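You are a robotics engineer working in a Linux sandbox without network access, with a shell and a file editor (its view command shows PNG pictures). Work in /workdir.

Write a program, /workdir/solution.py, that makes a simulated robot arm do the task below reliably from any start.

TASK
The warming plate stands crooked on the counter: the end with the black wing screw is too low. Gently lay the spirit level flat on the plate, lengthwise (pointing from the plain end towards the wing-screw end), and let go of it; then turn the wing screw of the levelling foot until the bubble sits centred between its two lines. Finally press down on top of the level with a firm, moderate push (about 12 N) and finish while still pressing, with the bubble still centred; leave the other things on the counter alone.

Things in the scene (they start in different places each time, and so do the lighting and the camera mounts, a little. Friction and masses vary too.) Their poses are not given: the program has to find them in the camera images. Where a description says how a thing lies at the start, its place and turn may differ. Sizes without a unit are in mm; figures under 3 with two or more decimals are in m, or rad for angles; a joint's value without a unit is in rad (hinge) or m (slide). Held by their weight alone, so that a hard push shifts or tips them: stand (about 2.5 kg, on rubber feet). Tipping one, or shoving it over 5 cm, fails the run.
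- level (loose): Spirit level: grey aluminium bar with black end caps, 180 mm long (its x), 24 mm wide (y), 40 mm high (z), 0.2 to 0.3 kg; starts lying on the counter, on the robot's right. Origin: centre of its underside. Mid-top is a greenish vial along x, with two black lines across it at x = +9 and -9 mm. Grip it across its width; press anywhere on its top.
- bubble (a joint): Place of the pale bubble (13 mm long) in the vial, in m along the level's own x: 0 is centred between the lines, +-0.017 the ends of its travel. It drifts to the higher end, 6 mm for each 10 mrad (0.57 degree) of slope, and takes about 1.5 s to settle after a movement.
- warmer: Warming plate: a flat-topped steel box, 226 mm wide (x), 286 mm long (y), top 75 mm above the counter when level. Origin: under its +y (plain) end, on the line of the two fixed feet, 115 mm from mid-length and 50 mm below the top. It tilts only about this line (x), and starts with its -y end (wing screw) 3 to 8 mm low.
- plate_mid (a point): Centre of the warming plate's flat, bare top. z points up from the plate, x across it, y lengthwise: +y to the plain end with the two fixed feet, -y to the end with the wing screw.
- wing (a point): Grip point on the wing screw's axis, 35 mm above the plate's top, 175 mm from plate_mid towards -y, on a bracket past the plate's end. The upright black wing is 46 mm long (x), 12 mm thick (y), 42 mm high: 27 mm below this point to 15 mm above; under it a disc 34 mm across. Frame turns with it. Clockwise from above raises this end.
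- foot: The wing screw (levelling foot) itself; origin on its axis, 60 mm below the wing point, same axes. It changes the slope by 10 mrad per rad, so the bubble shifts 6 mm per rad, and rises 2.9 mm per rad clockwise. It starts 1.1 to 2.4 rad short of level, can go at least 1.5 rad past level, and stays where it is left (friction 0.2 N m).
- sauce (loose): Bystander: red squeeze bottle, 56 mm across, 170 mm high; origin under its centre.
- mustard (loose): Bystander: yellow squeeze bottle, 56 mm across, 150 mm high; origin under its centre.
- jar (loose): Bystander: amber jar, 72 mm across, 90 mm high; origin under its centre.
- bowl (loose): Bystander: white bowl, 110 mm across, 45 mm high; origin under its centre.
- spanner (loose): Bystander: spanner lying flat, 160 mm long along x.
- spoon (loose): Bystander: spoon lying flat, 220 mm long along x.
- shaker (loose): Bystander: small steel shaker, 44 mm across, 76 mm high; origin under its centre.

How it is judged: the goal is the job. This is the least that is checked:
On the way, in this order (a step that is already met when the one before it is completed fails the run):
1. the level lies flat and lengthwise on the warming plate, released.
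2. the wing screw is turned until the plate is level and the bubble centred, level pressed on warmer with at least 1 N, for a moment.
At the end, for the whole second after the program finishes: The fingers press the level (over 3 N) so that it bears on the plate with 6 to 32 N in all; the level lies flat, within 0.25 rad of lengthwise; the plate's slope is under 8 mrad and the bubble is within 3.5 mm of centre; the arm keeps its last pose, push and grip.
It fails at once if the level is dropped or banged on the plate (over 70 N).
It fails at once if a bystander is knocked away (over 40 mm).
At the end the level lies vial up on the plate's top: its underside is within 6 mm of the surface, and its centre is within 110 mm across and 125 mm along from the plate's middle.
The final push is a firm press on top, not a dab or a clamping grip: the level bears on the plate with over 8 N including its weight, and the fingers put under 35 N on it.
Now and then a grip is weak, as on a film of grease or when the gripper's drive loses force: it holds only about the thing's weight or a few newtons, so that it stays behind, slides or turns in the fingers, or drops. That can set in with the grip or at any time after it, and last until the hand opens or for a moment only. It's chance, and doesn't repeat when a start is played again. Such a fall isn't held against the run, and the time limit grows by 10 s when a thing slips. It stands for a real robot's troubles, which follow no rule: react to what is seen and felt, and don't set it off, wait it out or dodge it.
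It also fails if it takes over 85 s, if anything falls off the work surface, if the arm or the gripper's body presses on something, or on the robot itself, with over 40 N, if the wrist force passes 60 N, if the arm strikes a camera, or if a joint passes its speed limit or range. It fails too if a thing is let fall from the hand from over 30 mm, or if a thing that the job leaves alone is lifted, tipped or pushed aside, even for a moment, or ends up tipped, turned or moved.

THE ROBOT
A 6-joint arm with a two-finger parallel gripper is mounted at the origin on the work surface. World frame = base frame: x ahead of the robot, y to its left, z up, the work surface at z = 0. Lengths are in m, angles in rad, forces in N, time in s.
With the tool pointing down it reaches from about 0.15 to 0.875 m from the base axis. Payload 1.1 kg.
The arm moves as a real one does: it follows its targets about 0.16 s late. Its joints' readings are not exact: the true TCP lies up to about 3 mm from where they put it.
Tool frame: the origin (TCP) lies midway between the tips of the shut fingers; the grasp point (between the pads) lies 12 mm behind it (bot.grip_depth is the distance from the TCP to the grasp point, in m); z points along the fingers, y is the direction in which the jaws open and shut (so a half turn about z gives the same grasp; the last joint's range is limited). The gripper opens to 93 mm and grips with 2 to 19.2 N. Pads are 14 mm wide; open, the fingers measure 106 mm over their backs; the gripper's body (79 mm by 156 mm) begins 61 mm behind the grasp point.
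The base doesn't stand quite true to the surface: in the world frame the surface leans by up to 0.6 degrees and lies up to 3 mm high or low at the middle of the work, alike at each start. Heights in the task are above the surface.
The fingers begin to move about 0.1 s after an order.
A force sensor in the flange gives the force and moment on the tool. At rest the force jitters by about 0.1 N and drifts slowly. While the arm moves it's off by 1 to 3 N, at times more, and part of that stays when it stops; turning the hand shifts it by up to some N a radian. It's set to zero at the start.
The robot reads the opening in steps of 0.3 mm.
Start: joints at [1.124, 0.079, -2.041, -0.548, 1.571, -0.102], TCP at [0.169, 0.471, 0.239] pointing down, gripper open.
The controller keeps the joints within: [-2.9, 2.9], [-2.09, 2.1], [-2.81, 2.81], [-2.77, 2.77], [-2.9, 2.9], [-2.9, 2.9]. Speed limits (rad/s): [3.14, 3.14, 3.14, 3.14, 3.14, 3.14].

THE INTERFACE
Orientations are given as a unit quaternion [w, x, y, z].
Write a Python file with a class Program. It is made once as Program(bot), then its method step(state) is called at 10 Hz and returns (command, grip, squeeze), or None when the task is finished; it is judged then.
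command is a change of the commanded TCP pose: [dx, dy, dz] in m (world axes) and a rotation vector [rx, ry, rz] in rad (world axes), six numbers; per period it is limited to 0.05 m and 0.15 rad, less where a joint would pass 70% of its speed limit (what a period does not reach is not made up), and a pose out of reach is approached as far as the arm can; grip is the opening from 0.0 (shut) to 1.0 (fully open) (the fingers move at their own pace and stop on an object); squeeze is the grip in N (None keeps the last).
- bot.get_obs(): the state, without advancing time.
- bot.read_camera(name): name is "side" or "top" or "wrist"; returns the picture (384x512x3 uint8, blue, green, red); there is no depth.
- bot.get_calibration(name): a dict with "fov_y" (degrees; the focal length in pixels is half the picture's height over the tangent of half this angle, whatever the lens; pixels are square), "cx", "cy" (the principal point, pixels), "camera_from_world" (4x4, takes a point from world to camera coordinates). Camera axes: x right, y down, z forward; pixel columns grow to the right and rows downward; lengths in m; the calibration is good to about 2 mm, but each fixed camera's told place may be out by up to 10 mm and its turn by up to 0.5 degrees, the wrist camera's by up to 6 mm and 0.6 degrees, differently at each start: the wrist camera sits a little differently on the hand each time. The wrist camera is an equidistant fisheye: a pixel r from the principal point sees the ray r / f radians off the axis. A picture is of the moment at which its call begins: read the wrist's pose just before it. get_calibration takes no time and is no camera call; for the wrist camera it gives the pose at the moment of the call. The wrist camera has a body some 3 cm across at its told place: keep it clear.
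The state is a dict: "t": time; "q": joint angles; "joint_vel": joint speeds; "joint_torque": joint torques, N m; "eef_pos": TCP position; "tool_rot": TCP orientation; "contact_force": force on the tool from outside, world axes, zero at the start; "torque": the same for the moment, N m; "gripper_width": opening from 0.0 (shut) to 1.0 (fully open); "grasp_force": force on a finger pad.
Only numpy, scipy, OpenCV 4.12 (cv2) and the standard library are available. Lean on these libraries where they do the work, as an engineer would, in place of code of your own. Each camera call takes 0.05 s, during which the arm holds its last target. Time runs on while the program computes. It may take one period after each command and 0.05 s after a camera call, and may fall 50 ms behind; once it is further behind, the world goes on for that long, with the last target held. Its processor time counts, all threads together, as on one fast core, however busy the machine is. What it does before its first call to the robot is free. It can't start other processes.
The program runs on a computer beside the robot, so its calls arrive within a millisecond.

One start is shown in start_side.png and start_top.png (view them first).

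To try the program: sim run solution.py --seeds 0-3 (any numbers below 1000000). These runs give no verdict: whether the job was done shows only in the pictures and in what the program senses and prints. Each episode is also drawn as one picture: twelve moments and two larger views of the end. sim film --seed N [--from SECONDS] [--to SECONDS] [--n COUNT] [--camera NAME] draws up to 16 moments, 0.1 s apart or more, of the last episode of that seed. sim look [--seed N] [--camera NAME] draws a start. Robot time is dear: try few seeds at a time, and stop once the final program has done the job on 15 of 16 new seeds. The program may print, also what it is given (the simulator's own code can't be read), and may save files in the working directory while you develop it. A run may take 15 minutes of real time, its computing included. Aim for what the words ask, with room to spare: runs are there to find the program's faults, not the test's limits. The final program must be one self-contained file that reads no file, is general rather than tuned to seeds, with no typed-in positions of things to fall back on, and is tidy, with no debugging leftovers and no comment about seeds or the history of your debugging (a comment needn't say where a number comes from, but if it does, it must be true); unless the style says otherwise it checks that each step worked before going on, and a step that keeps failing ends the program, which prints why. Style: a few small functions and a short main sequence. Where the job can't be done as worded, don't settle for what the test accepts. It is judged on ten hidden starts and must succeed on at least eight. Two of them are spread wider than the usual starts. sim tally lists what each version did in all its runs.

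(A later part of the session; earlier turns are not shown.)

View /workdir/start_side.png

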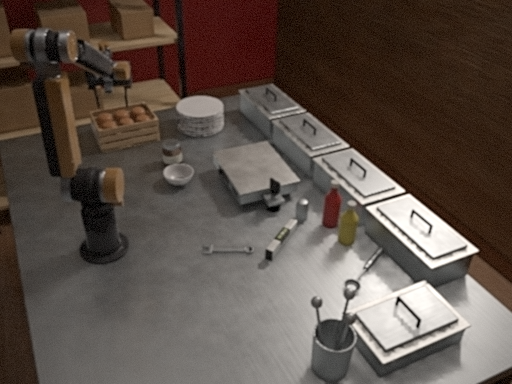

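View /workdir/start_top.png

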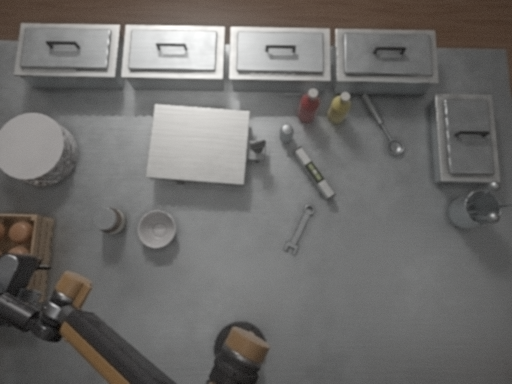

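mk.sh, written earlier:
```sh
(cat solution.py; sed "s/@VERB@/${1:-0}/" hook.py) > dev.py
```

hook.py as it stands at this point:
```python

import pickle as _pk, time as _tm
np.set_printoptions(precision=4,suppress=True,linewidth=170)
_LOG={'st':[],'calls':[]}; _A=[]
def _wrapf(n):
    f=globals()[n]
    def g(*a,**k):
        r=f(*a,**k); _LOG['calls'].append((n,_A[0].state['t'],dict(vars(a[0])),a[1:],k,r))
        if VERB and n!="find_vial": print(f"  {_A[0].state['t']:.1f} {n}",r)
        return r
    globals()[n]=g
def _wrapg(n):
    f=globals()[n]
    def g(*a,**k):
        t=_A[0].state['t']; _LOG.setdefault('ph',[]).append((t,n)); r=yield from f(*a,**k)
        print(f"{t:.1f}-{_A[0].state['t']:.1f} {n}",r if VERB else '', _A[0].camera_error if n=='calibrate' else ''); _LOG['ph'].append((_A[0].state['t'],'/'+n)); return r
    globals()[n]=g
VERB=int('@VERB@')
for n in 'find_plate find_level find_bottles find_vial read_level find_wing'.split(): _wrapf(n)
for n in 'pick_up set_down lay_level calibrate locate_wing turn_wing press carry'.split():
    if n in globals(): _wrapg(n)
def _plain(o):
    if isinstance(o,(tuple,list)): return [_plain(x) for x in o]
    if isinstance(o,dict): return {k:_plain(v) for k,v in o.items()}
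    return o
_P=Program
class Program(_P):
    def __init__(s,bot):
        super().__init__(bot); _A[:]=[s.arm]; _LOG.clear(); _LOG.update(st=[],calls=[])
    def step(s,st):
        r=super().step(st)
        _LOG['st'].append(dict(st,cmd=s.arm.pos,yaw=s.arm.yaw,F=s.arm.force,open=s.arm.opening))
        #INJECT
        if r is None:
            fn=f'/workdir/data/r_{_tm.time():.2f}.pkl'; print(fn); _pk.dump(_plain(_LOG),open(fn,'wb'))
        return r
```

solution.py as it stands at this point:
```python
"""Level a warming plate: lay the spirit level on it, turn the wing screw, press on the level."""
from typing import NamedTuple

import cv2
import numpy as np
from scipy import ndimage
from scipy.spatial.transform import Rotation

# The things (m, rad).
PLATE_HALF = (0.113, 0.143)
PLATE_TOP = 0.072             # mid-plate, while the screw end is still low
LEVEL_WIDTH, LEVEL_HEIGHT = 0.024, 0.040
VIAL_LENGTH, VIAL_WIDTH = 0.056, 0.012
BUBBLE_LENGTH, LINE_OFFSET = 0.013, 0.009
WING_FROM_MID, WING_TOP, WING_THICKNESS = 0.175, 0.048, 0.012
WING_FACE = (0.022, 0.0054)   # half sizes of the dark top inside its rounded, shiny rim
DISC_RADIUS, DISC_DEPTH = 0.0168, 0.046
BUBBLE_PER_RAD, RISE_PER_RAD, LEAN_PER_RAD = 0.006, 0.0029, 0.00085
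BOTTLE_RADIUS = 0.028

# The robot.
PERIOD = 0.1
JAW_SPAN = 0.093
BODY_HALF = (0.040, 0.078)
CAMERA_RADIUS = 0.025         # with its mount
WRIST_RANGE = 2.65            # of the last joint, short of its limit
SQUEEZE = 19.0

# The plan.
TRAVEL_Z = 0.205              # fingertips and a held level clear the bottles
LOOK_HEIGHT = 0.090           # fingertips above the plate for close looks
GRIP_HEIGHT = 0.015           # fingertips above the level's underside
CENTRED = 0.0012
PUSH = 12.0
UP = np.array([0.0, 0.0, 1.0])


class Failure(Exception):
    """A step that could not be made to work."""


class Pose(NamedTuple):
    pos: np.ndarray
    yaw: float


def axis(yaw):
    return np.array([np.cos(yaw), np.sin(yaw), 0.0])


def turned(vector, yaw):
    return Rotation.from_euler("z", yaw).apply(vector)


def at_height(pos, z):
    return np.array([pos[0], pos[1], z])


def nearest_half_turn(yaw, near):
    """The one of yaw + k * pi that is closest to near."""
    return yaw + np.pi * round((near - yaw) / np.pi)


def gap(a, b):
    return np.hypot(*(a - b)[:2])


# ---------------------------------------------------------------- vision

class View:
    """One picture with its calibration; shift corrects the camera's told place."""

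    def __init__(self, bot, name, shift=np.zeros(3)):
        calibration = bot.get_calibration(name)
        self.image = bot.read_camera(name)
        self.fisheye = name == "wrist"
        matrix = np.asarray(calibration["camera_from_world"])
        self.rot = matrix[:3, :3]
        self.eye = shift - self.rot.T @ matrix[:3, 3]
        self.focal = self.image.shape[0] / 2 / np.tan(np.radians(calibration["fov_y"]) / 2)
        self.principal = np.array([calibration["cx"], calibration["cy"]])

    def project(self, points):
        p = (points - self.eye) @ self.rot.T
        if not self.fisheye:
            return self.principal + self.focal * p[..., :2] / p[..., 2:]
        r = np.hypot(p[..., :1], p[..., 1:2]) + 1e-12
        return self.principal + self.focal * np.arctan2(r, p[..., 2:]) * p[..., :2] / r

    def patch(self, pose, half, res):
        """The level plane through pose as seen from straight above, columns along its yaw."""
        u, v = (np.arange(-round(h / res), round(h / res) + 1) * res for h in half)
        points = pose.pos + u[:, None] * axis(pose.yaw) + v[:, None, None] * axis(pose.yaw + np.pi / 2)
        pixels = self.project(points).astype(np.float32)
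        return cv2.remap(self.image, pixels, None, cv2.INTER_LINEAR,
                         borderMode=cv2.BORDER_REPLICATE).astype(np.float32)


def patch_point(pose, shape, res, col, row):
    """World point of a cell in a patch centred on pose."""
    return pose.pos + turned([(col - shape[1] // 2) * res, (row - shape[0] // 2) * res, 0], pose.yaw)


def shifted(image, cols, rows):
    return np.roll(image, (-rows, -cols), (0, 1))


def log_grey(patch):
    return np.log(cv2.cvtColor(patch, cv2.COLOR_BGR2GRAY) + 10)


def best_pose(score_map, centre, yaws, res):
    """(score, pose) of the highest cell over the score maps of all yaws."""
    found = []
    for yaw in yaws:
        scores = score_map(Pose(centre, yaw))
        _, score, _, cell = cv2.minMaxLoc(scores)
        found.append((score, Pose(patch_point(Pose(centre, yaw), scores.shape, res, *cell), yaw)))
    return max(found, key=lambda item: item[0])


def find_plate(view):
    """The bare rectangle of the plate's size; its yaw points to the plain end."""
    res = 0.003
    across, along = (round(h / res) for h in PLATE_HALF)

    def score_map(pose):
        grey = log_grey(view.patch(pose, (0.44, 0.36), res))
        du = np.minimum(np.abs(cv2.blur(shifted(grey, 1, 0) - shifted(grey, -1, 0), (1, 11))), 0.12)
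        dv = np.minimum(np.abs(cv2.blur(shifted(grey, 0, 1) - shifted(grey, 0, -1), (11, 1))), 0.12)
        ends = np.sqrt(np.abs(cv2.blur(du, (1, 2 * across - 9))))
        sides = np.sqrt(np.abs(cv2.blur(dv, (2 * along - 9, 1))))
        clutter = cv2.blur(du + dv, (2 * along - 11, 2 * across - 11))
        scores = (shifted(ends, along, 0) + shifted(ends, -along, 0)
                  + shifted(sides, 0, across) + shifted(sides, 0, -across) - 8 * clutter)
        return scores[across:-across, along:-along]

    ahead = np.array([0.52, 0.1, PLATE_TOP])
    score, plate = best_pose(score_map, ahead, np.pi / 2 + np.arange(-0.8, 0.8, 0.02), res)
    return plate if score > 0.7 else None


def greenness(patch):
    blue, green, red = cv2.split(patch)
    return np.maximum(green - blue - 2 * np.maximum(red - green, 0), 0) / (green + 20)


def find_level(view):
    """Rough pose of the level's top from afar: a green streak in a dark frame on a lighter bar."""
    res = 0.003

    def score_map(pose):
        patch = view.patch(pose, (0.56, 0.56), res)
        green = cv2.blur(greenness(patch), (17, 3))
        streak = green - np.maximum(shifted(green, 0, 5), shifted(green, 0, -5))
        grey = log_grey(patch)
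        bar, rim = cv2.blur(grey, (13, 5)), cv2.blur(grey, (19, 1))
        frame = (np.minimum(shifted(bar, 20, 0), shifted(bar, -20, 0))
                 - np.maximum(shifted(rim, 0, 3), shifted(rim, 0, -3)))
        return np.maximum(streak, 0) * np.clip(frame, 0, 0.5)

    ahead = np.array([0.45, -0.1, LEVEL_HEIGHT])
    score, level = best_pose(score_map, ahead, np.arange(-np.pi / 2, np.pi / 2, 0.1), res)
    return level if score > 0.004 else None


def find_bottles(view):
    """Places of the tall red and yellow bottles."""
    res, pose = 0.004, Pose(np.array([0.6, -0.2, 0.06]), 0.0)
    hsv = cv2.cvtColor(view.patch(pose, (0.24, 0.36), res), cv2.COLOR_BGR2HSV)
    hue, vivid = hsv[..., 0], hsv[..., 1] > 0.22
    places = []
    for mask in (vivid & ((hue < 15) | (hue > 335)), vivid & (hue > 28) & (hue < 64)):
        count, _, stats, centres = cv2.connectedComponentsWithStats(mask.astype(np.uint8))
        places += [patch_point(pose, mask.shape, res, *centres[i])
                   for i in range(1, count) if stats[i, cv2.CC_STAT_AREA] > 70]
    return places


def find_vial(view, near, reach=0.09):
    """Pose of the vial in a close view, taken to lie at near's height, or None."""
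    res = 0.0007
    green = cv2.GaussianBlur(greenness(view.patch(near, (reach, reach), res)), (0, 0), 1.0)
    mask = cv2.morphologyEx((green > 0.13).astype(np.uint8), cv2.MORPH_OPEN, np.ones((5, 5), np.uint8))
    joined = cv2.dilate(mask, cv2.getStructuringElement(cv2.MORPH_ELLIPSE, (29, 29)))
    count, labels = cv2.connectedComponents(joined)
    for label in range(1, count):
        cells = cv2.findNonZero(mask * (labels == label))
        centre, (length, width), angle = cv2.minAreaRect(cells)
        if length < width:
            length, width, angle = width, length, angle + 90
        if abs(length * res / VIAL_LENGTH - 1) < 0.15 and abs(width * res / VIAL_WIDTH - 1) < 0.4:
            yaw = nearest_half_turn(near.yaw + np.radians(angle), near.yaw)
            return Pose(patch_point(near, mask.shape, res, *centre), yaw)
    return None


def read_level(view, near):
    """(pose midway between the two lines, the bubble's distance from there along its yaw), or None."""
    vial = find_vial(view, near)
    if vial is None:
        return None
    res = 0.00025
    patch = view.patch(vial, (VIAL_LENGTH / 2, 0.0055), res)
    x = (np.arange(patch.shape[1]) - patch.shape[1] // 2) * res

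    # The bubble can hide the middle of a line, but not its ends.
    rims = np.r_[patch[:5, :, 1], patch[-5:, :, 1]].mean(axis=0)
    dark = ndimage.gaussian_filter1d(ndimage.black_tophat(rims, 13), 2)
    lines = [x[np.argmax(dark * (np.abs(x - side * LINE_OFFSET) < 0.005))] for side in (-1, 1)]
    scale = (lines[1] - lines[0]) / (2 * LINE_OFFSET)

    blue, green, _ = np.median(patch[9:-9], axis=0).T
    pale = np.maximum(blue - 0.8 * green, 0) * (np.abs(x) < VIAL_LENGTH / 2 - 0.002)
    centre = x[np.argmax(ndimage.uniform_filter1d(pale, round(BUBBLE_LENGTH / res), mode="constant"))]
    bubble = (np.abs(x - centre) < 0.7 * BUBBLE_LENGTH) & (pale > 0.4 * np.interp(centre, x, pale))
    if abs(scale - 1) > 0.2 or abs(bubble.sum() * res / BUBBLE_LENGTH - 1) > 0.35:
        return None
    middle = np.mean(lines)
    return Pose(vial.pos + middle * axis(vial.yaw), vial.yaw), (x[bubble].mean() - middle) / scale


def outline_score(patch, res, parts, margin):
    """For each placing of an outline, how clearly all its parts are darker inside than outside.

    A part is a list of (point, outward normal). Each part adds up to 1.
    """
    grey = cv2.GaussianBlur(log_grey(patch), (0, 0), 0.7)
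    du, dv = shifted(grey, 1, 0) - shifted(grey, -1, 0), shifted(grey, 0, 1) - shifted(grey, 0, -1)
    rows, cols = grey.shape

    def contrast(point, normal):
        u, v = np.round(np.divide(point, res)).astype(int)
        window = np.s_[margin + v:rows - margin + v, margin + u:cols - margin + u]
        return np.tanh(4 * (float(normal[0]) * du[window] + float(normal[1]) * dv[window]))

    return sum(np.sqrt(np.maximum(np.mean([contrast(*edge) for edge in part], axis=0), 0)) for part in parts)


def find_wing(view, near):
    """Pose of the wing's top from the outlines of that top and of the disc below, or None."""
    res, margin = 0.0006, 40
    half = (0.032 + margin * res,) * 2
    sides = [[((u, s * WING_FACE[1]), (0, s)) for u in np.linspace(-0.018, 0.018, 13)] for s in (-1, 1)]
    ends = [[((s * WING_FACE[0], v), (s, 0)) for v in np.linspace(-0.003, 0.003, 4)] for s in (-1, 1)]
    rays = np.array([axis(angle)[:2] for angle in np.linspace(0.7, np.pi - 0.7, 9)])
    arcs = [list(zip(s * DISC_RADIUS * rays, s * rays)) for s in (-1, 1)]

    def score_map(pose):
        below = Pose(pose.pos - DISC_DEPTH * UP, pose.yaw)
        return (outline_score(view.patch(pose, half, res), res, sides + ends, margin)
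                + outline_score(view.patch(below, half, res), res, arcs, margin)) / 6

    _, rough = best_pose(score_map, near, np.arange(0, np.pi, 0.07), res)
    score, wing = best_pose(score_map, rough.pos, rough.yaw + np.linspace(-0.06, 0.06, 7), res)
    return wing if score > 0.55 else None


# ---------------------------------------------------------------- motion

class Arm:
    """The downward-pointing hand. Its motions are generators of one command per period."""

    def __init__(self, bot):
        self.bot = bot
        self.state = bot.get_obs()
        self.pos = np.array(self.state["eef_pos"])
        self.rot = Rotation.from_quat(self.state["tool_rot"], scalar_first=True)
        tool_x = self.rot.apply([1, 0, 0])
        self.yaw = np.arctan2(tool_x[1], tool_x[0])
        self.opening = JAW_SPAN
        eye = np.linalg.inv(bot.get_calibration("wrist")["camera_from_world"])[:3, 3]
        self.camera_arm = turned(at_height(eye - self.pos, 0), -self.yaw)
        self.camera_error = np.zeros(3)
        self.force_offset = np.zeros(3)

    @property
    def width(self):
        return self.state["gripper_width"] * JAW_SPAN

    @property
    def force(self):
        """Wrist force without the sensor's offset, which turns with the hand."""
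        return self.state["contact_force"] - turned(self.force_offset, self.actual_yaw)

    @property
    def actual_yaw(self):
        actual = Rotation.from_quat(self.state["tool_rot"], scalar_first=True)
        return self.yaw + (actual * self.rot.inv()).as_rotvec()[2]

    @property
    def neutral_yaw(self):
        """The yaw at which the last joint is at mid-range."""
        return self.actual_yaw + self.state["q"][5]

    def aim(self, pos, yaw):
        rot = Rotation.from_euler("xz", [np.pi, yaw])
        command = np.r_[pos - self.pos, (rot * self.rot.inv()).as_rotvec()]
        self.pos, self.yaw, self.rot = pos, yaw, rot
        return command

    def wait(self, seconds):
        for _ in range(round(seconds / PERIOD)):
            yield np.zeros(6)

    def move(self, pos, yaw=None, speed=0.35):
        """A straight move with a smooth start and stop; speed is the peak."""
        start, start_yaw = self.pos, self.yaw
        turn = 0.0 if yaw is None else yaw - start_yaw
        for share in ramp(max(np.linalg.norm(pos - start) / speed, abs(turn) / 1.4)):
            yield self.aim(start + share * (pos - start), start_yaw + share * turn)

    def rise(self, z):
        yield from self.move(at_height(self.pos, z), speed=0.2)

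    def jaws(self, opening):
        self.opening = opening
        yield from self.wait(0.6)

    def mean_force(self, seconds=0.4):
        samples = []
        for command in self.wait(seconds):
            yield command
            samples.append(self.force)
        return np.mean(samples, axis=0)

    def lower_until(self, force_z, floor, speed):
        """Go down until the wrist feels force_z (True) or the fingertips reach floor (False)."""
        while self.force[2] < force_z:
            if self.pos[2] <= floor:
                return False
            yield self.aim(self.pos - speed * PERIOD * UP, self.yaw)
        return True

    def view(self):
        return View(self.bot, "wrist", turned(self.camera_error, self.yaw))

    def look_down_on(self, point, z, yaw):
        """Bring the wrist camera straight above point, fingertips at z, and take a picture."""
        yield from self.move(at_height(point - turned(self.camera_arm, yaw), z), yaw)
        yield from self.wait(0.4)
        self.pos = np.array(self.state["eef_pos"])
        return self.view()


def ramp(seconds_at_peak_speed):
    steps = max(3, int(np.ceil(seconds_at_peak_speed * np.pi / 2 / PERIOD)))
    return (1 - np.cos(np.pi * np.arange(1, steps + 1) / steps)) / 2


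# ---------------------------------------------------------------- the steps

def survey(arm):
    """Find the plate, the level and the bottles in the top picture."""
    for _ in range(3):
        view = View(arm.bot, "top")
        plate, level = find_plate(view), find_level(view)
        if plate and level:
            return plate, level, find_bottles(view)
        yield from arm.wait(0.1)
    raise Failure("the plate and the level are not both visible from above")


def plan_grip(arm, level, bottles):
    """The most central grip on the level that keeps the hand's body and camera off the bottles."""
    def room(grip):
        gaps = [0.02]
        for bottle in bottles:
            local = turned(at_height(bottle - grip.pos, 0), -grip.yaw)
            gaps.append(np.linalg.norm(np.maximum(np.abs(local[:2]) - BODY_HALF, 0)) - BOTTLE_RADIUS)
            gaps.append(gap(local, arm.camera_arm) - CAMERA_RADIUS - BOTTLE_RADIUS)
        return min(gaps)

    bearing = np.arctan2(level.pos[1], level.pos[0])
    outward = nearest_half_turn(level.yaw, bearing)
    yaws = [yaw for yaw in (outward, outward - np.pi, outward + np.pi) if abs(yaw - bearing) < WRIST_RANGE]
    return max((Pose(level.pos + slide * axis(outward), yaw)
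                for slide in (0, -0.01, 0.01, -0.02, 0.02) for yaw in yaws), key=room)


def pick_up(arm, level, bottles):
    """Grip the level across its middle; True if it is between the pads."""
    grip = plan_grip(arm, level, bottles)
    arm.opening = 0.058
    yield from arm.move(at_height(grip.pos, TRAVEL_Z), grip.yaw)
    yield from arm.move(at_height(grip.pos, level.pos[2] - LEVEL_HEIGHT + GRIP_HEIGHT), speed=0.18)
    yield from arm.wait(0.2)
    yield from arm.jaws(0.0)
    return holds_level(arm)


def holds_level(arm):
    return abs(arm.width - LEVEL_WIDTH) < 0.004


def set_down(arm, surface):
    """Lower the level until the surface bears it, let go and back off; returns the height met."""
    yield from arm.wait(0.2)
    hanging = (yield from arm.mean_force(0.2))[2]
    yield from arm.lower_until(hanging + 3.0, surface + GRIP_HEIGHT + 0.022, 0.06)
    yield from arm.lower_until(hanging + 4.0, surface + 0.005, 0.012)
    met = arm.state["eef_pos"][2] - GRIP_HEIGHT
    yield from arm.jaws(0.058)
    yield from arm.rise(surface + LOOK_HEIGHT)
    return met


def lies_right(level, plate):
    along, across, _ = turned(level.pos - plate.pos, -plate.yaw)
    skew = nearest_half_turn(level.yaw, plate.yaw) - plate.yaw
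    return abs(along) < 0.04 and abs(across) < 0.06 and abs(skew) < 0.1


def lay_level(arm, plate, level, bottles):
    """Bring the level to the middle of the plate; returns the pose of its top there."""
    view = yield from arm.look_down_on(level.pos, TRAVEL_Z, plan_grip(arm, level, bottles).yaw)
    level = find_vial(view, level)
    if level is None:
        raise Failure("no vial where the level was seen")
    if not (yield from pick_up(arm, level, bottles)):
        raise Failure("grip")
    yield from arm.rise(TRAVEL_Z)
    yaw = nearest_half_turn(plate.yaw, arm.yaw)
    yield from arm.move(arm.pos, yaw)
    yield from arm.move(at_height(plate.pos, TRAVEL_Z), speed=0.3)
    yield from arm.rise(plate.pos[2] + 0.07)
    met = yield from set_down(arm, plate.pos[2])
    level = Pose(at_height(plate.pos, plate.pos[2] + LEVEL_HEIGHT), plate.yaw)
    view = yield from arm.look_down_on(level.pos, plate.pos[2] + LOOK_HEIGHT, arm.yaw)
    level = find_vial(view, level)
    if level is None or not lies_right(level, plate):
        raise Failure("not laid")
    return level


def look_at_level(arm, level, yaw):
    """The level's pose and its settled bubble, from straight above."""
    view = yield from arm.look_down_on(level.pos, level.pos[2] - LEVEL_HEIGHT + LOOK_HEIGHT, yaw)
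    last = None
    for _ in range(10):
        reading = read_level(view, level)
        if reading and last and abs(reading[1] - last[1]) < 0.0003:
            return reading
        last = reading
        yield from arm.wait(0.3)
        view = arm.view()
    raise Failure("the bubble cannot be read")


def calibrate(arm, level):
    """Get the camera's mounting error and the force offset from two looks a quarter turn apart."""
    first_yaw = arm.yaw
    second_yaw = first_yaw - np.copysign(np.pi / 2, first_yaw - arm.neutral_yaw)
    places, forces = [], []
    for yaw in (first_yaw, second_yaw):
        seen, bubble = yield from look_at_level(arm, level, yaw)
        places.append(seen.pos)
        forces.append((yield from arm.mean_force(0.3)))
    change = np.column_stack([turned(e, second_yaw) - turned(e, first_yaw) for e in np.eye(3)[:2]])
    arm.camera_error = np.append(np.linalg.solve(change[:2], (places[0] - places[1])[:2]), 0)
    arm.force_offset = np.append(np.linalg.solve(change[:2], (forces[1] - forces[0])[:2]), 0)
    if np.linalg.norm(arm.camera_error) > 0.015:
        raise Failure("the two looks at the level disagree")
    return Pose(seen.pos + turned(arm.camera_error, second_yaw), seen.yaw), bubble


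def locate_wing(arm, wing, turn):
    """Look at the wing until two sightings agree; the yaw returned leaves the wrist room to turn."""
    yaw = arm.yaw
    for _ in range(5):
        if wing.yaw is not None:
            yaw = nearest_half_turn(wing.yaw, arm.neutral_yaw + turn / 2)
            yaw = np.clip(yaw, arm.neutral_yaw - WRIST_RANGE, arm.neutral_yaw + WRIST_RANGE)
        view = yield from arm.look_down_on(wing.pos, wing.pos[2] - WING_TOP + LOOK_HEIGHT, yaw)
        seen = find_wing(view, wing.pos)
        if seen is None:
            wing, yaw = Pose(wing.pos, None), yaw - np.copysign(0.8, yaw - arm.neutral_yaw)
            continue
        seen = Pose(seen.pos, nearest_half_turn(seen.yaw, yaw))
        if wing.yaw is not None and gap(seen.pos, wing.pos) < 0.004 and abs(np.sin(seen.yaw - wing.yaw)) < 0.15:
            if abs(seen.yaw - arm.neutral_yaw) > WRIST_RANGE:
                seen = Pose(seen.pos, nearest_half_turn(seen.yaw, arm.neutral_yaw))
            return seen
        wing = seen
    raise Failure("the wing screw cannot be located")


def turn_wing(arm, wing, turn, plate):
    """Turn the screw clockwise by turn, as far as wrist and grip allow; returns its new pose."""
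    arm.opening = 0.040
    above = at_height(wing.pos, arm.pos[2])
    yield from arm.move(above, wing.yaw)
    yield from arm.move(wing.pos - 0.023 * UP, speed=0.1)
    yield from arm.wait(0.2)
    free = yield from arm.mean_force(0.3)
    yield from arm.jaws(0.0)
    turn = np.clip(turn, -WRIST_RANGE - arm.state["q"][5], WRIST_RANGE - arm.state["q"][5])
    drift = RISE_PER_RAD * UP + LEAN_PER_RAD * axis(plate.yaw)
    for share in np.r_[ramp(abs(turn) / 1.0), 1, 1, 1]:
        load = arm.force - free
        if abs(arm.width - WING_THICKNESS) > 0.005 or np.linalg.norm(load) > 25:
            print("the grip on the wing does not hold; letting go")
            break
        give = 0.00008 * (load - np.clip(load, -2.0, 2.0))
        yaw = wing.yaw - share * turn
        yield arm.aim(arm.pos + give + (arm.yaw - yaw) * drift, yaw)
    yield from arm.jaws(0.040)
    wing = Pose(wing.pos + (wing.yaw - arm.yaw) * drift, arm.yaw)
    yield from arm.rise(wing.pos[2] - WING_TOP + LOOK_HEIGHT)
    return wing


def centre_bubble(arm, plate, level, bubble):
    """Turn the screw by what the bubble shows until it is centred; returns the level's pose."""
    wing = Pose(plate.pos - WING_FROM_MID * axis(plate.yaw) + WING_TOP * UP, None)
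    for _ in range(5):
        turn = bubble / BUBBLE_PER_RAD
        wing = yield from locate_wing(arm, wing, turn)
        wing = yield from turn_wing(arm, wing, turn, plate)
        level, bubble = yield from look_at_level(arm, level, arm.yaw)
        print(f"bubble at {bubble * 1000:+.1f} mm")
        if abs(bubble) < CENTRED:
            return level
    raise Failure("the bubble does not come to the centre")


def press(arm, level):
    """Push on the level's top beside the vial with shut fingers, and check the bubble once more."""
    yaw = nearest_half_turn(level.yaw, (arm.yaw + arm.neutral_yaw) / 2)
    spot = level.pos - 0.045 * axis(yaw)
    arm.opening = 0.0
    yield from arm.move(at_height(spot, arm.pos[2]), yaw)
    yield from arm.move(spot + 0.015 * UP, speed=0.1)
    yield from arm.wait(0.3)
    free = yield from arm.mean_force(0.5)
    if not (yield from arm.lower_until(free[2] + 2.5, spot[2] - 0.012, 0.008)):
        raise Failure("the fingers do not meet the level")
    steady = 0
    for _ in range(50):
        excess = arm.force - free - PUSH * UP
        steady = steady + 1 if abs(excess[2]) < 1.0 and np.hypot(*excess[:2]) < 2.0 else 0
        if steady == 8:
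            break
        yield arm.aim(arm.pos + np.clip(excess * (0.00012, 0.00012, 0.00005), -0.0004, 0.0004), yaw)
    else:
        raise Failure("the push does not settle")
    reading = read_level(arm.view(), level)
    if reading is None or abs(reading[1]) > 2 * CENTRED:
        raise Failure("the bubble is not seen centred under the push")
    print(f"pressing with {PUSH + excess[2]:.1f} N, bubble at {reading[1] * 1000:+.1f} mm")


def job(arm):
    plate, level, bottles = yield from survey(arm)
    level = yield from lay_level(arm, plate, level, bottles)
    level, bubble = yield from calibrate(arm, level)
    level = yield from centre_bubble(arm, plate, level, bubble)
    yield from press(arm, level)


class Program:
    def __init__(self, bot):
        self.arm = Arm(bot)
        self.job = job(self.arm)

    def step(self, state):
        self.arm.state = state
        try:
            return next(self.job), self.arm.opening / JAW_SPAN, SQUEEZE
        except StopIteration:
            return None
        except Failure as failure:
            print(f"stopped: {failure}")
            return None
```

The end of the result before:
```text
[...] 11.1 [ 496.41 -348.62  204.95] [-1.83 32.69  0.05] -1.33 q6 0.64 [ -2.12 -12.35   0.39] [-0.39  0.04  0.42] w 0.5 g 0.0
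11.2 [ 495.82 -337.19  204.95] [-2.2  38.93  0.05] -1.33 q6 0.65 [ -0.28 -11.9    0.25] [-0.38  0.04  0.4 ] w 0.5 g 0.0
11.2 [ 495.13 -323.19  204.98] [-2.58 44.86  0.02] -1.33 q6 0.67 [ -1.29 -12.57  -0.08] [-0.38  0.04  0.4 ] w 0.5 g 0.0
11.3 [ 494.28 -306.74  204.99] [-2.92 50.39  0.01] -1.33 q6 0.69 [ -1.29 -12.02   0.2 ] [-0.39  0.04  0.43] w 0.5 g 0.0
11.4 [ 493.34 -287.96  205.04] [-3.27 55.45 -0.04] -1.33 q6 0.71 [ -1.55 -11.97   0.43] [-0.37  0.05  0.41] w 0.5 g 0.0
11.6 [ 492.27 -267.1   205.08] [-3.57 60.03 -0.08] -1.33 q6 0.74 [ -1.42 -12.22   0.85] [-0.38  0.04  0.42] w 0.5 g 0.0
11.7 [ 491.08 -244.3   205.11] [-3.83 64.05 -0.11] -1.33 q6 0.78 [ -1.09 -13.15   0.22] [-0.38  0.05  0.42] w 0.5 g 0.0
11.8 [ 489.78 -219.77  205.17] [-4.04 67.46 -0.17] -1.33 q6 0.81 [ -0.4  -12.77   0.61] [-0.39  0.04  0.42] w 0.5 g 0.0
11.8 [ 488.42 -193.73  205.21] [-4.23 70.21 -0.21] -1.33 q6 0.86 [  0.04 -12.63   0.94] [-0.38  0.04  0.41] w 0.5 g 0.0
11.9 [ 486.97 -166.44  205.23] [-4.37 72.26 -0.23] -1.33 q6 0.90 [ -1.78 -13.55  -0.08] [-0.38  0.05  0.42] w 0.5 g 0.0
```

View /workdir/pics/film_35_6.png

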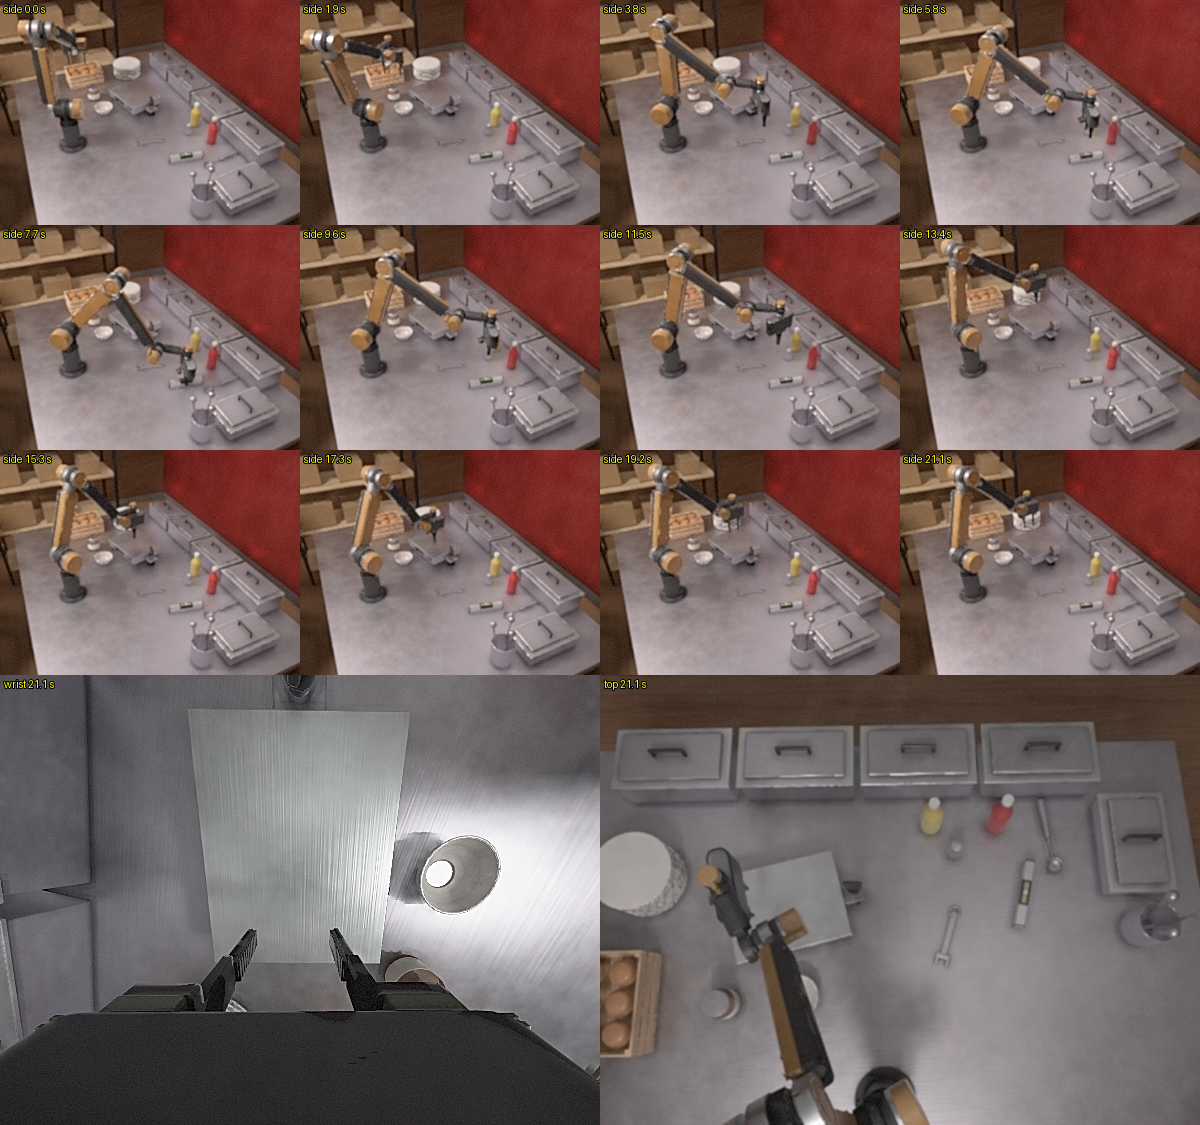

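```bash
cd /workdir; python3 - <<'E'
s=open('solution.py').read()
def rep(a,b):
    global s
    assert s.count(a)==1,(a,s.count(a)); s=s.replace(a,b)
def between(a,b,new):
    global s
    i=s.index(a); j=s.index(b); s=s[:i]+new+s[j:]
rep("BOTTLE_RADIUS = 0.028","TALL_RADIUS = 0.028           # of the bottles; the wing sweeps a little less")
rep('''    """A step that could not be made to work."""
''','''    """A step that could not be made to work."""


class LostGrip(Exception):
    """The level is no longer between the pads."""
''')
rep('''    @property
    def force(self):''','''    @property
    def squeezing(self):
        return self.state["grasp_force"] > 0.6 * SQUEEZE

    @property
    def force(self):''')
rep('''            yield self.aim(self.pos - speed * PERIOD * UP, self.yaw)
        return True
''','''            yield self.aim(self.pos - speed * PERIOD * UP, self.yaw)
        yield self.aim(at_height(self.pos, self.state["eef_pos"][2]), self.yaw)
        return True

    def reach_around(self, pose, top):
        """Lower the open jaws to pose past the top of a thing; False if they land on something."""
        yield from self.move(at_height(pose.pos, self.pos[2]), pose.yaw)
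        yield from self.move(at_height(pose.pos, top + 0.012), speed=0.22)
        yield from self.wait(0.2)
        blocked = yield from self.lower_until(self.force[2] + 5.0, pose.pos[2], 0.035)
        yield from self.wait(0.3)
        return not blocked
''')
rep('''            if self.pos[2] <= floor:
                return False
            yield self.aim(self.pos - speed * PERIOD * UP, self.yaw)
''','''            if self.pos[2] <= floor:
                return False
            yield self.aim(at_height(self.pos, max(floor, self.pos[2] - speed * PERIOD)), self.yaw)
''')
rep('''def ramp(''','''def give_way(load):
    """A small step along whatever part of load exceeds what friction and noise account for."""
    return 0.00008 * (load - np.clip(load, -2.0, 2.0))


def ramp(''')
rep('''def read_level(''','''def vial_end(view, top):
    """How far the green of a held level reaches along top's yaw; changes if it slides or turns."""
    res = 0.0005
    green = greenness(view.patch(top, (0.06, 0.003), res)).mean(axis=0)
    cells = np.flatnonzero(ndimage.binary_opening(green > 0.13, np.ones(5)))
    return (cells[-1] - len(green) // 2) * res if len(cells) else np.nan


def read_level(''')
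rep("def find_vial(view, near, reach=0.09):","def find_vial(view, near, reach):")
rep("vial = find_vial(view, near)\n","vial = find_vial(view, near, 0.06)\n")
between("def survey(","def calibrate(",'''def survey(arm):
    """Find the plate, the level and the tall things (bottles and wing) in the top picture."""
    for _ in range(3):
        view = View(arm.bot, "top")
        plate, level = find_plate(view), find_level(view)
        if plate and level:
            return plate, level, find_bottles(view) + [wing_top(plate)]
        yield from arm.wait(0.1)
    raise Failure("the plate and the level are not both visible from above")


def wing_top(plate):
    return plate.pos - WING_FROM_MID * axis(plate.yaw) + WING_TOP * UP


def within(plate, point, across, along):
    return np.all(np.abs(turned(point - plate.pos, -plate.yaw)[:2]) < (along, across))


def lies_right(level, plate):
    return within(plate, level.pos, 0.05, 0.04) and abs(np.sin(level.yaw - plate.yaw)) < 0.1


def look_for_level(arm, plate, guess):
    """The pose of the level's top near guess, on the plate or on the counter, or None."""
    yaw = nearest_half_turn(guess.yaw, np.arctan2(guess.pos[1], guess.pos[0]))
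    view = yield from arm.look_down_on(guess.pos, TRAVEL_Z, yaw)
    for surface in (plate.pos[2], 0.0):
        level = find_vial(view, Pose(at_height(guess.pos, surface + LEVEL_HEIGHT), plate.yaw), 0.15)
        if level and within(plate, level.pos, *PLATE_HALF) == (surface > 0):
            return level
    return None


def locate_level(arm, plate, guess):
    """Look for the level near guess; failing that, clear the top camera's view and ask it."""
    level = yield from look_for_level(arm, plate, guess)
    if level is None:
        yield from arm.move(*arm.home, speed=0.45)
        guess = find_level(View(arm.bot, "top"))
        level = guess and (yield from look_for_level(arm, plate, guess))
    if level is None:
        raise Failure("the level is nowhere to be seen with its vial up")
    return level


def plan_grip(arm, level, tall):
    """The most central grip on the level that keeps the hand's body and camera off tall things."""
    def room(grip):
        gaps = [0.015]
        for thing in tall:
            local = turned(thing - grip.pos, -grip.yaw)
            gaps.append(np.linalg.norm(np.maximum(np.abs(local[:2]) - BODY_HALF, 0)) - TALL_RADIUS)
            gaps.append(gap(local, arm.camera_arm) - CAMERA_RADIUS - TALL_RADIUS)
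        return min(gaps)

    middle = level.pos - (LEVEL_HEIGHT - GRIP_HEIGHT) * UP
    bearing = np.arctan2(middle[1], middle[0])
    outward = nearest_half_turn(level.yaw, bearing)
    yaws = [yaw for yaw in (outward, outward - np.pi, outward + np.pi) if abs(yaw - bearing) < WRIST_RANGE - 0.2]
    return max((Pose(middle + slide * axis(outward), yaw)
                for slide in (0, -0.006, 0.006, -0.012, 0.012) for yaw in yaws), key=room)


def holding(arm, motion):
    """Run motion while watching that the level stays between the pads."""
    for command in motion:
        yield command
        if abs(arm.width - LEVEL_WIDTH) > 0.004:
            raise LostGrip


def lift(arm):
    """Raise the gripped level; False as soon as the grip is felt or seen to give."""
    def seat():
        top = arm.state["eef_pos"] + (LEVEL_HEIGHT - GRIP_HEIGHT) * UP
        return vial_end(arm.view(), Pose(top, arm.yaw))

    seated = seat()
    for z, speed in ((arm.pos[2] + 0.02, 0.06), (TRAVEL_Z, 0.2)):
        for command in chain(arm.move(at_height(arm.pos, z), speed=speed), arm.wait(0.3)):
            yield command
            if not arm.squeezing:
                return False
        if abs(seat() - seated) > 0.0025:
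            return False
    return True


def set_down(arm, surface):
    """Lower the level until the surface bears it."""
    yield from arm.move(at_height(arm.pos, min(arm.pos[2], surface + GRIP_HEIGHT + 0.04)), speed=0.2)
    yield from arm.wait(0.2)
    hanging = (yield from arm.mean_force(0.2))[2]
    yield from arm.lower_until(hanging + 4.0, surface + GRIP_HEIGHT + 0.012, 0.035)
    yield from arm.lower_until(hanging + 4.0, surface + 0.005, 0.012)


def carry(arm, level, plate, tall):
    """One try at taking the level to the plate's middle; a grip that gives sets it back instead."""
    arm.opening = LEVEL_OPENING
    if not (yield from arm.reach_around(plan_grip(arm, level, tall), level.pos[2])):
        print("the fingers are blocked on the way down to the level")
        return
    yield from arm.jaws(0.0)
    try:
        yield from holding(arm, arm.wait(0.1))
        if not arm.squeezing:
            print("the grip on the level is weak")
        elif (yield from lift(arm)):
            yield from holding(arm, arm.move(arm.pos, nearest_half_turn(plate.yaw, arm.yaw)))
            yield from holding(arm, arm.move(at_height(plate.pos, TRAVEL_Z), speed=0.3))
            yield from holding(arm, set_down(arm, plate.pos[2]))
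        else:
            print("the level slips; setting it back")
            yield from holding(arm, set_down(arm, level.pos[2] - LEVEL_HEIGHT))
    except LostGrip:
        print("the level is not in the hand")
    yield from arm.jaws(LEVEL_OPENING)


def lay_level(arm, plate, level, tall):
    """Get the level to lie lengthwise in the middle of the plate; returns the pose of its top."""
    level = yield from locate_level(arm, plate, level)
    for _ in range(4):
        yield from carry(arm, level, plate, tall)
        below = Pose(arm.pos, arm.yaw)
        yield from arm.rise(TRAVEL_Z)
        level = yield from locate_level(arm, plate, below)
        if lies_right(level, plate):
            return level
    raise Failure("the level keeps slipping or landing askew")


def look_at_level(arm, level, yaw):
    """The level's pose and its settled bubble from above, stepping aside if glare hides them."""
    z = level.pos[2] - LEVEL_HEIGHT + LOOK_HEIGHT
    for aside in (0.0, 0.03, -0.03):
        view = yield from arm.look_down_on(level.pos + aside * axis(level.yaw + np.pi / 2), z, yaw)
        last = read_level(view, level)
        for _ in range(5):
            yield from arm.wait(0.3)
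            reading = read_level(arm.view(), level)
            if reading and last and abs(reading[1] - last[1]) < 0.0003:
                return reading
            last = reading
    raise Failure("the bubble cannot be read")


''')
between("def turn_wing(","def centre_bubble(",'''def twist(arm, turn, drift):
    """Grip the wing and turn it clockwise, following its drift per radian and yielding to loads."""
    free = yield from arm.mean_force(0.2)
    yield from arm.jaws(0.0)
    start, joint = arm.yaw, arm.state["q"][5]
    turn = np.clip(turn, -WRIST_RANGE - joint, WRIST_RANGE - joint)
    for share in np.r_[ramp(abs(turn)), 1, 1, 1]:
        load = arm.force - free
        if not arm.squeezing or abs(arm.width - WING_THICKNESS) > 0.005 or np.linalg.norm(load) > 25:
            print("the grip on the wing gives or binds; letting go")
            break
        yaw = start - share * turn
        yield arm.aim(arm.pos + give_way(load) + (arm.yaw - yaw) * drift, yaw)
    yield from arm.jaws(WING_OPENING)


def turn_wing(arm, wing, turn, plate):
    """One try at turning the screw clockwise by turn; returns where the wing should be afterwards."""
    drift = RISE_PER_RAD * UP + LEAN_PER_RAD * axis(plate.yaw)
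    arm.opening = WING_OPENING
    if (yield from arm.reach_around(Pose(wing.pos - WING_OVERLAP * UP, wing.yaw), wing.pos[2])):
        yield from twist(arm, turn, drift)
    else:
        print("the fingers are blocked on the way down to the wing")
    yield from arm.rise(wing.pos[2] - WING_TOP + LOOK_HEIGHT)
    return Pose(wing.pos + (wing.yaw - arm.yaw) * drift, arm.yaw)


''')
rep("Pose(plate.pos - WING_FROM_MID * axis(plate.yaw) + WING_TOP * UP, None)","Pose(wing_top(plate), None)")
rep('''        excess = arm.force - free - PUSH * UP
        steady = steady + 1 if abs(excess[2]) < 1.0 and np.hypot(*excess[:2]) < 2.0 else 0
''','''        load = arm.force - free
        steady = steady + 1 if abs(load[2] - PUSH) < 1.2 else 0
''')
rep('''arm.aim(arm.pos + np.clip(excess * (0.00012, 0.00012, 0.00005), -0.0004, 0.0004), yaw)''','''arm.aim(arm.pos + at_height(give_way(load), np.clip(0.00005 * (load[2] - PUSH), -0.0004, 0.0004)), yaw)''')
rep("PUSH + excess[2]:","load[2]:")
rep('''    plate, level, bottles = yield from survey(arm)
    level = yield from lay_level(arm, plate, level, bottles)''','''    plate, level, tall = yield from survey(arm)
    level = yield from lay_level(arm, plate, level, tall)''')
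rep('''CENTRED =''','''WING_OVERLAP = 0.023          # fingertips below the wing's top
LEVEL_OPENING, WING_OPENING = 0.058, 0.040
CENTRED =''')
rep("from typing","from itertools import chain\nfrom typing")
rep('''        self.opening = JAW_SPAN
''','''        self.home = Pose(self.pos, self.yaw)
        self.opening = JAW_SPAN
''')
rep("score > 0.55 else","score > 0.6 else")
open('solution.py','w').write(s)
E
sed -i "s/'pick_up set_down lay_level/'lift locate_level lay_level/; s/read_level find_wing'/read_level find_wing vial_end'/; s/if VERB and n!=\"find_vial\"/if n=='vial_end' or VERB and n!=\"find_vial\"/" hook.py; sh mk.sh 0; sim run dev.py --seeds 4,5,6,7
```

```text
seed 4: ran (49.76 s, 1.01 s of it while the program computed)
  peaks (forces smoothed over 0.04 s; joint_speed as a share of its limit): {'wrist_N': 13.39, 'joint_speed': 0.47}
  printed:
    0.0-4.7 locate_level  
      8.6 vial_end 0.0285
      9.6 vial_end 0.028
      11.3 vial_end 0.028
    8.6-11.3 lift  
    4.7-19.9 carry  
    20.9-24.9 locate_level  
    0.0-24.9 lay_level  
    24.9-29.3 calibrate  [-0.0003 -0.0007  0.    ]
    29.3-32.6 locate_wing  
    32.6-39.1 turn_wing  
    bubble at -0.0 mm
    pressing with 13.0 N, bubble at +0.0 mm
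    40.8-48.4 press  
    /workdir/data/r_1799221490.19.pkl
seed 5: ran (50.16 s, 1.01 s of it while the program computed)
  peaks (forces smoothed over 0.04 s; joint_speed as a share of its limit): {'wrist_N': 11.88, 'joint_speed': 0.48}
  printed:
    0.0-5.1 locate_level  
      9.0 vial_end 0.0335
      9.9 vial_end 0.0335
      11.7 vial_end 0.0335
    9.0-11.7 lift  
    5.1-20.6 carry  
    21.6-22.3 locate_level  
    0.0-22.3 lay_level  
    22.3-26.7 calibrate  [-0.0034  0.0017  0.    ]
    26.7-31.4 locate_wing  
    31.4-39.7 turn_wing  
    bubble at +0.6 mm
    pressing with 11.9 N, bubble at +0.5 mm
    41.4-48.8 press  
    /workdir/data/r_1799221491.12.pkl
seed 6: ran (49.95 s, 1.05 s of it while the program computed)
  peaks (forces smoothed over 0.04 s; joint_speed as a share of its limit): {'wrist_N': 11.96, 'joint_speed': 0.48}
  printed:
    0.0-5.0 locate_level  
      8.8 vial_end 0.025500000000000002
      9.8 vial_end 0.025500000000000002
      11.5 vial_end 0.025500000000000002
    8.8-11.5 lift  
    5.0-20.0 carry  
    21.0-25.0 locate_level  
    0.0-25.0 lay_level  
    25.0-29.7 calibrate  [0.0014 0.0013 0.    ]
    29.7-33.0 locate_wing  
    33.0-39.6 turn_wing  
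    bubble at +0.3 mm
    pressing with 11.5 N, bubble at +0.1 mm
    41.2-48.6 press  
    /workdir/data/r_1799221491.11.pkl
seed 7: ran (47.67 s, 1.02 s of it while the program computed)
  peaks (forces smoothed over 0.04 s; joint_speed as a share of its limit): {'wrist_N': 13.51, 'joint_speed': 0.48}
  printed:
    0.0-5.0 locate_level  
      8.9 vial_end 0.027
      9.8 vial_end 0.027
      11.6 vial_end 0.027
    8.9-11.6 lift  
    5.0-20.1 carry  
    21.1-21.9 locate_level  
    0.0-21.9 lay_level  
    21.9-26.2 calibrate  [ 0.0013 -0.0024  0.    ]
    26.2-29.7 locate_wing  
    29.7-36.5 turn_wing  
    bubble at +0.2 mm
    pressing with 12.3 N, bubble at -0.1 mm
    38.2-46.3 press  
    /workdir/data/r_1799221489.44.pkl
seed 4 drawn, picture: /workdir/pics/film_39_4.png
seed 5 drawn, picture: /workdir/pics/film_39_5.png
seed 6 drawn, picture: /workdir/pics/film_39_6.png
seed 7 drawn, picture: /workdir/pics/film_39_7.png
4 run
```

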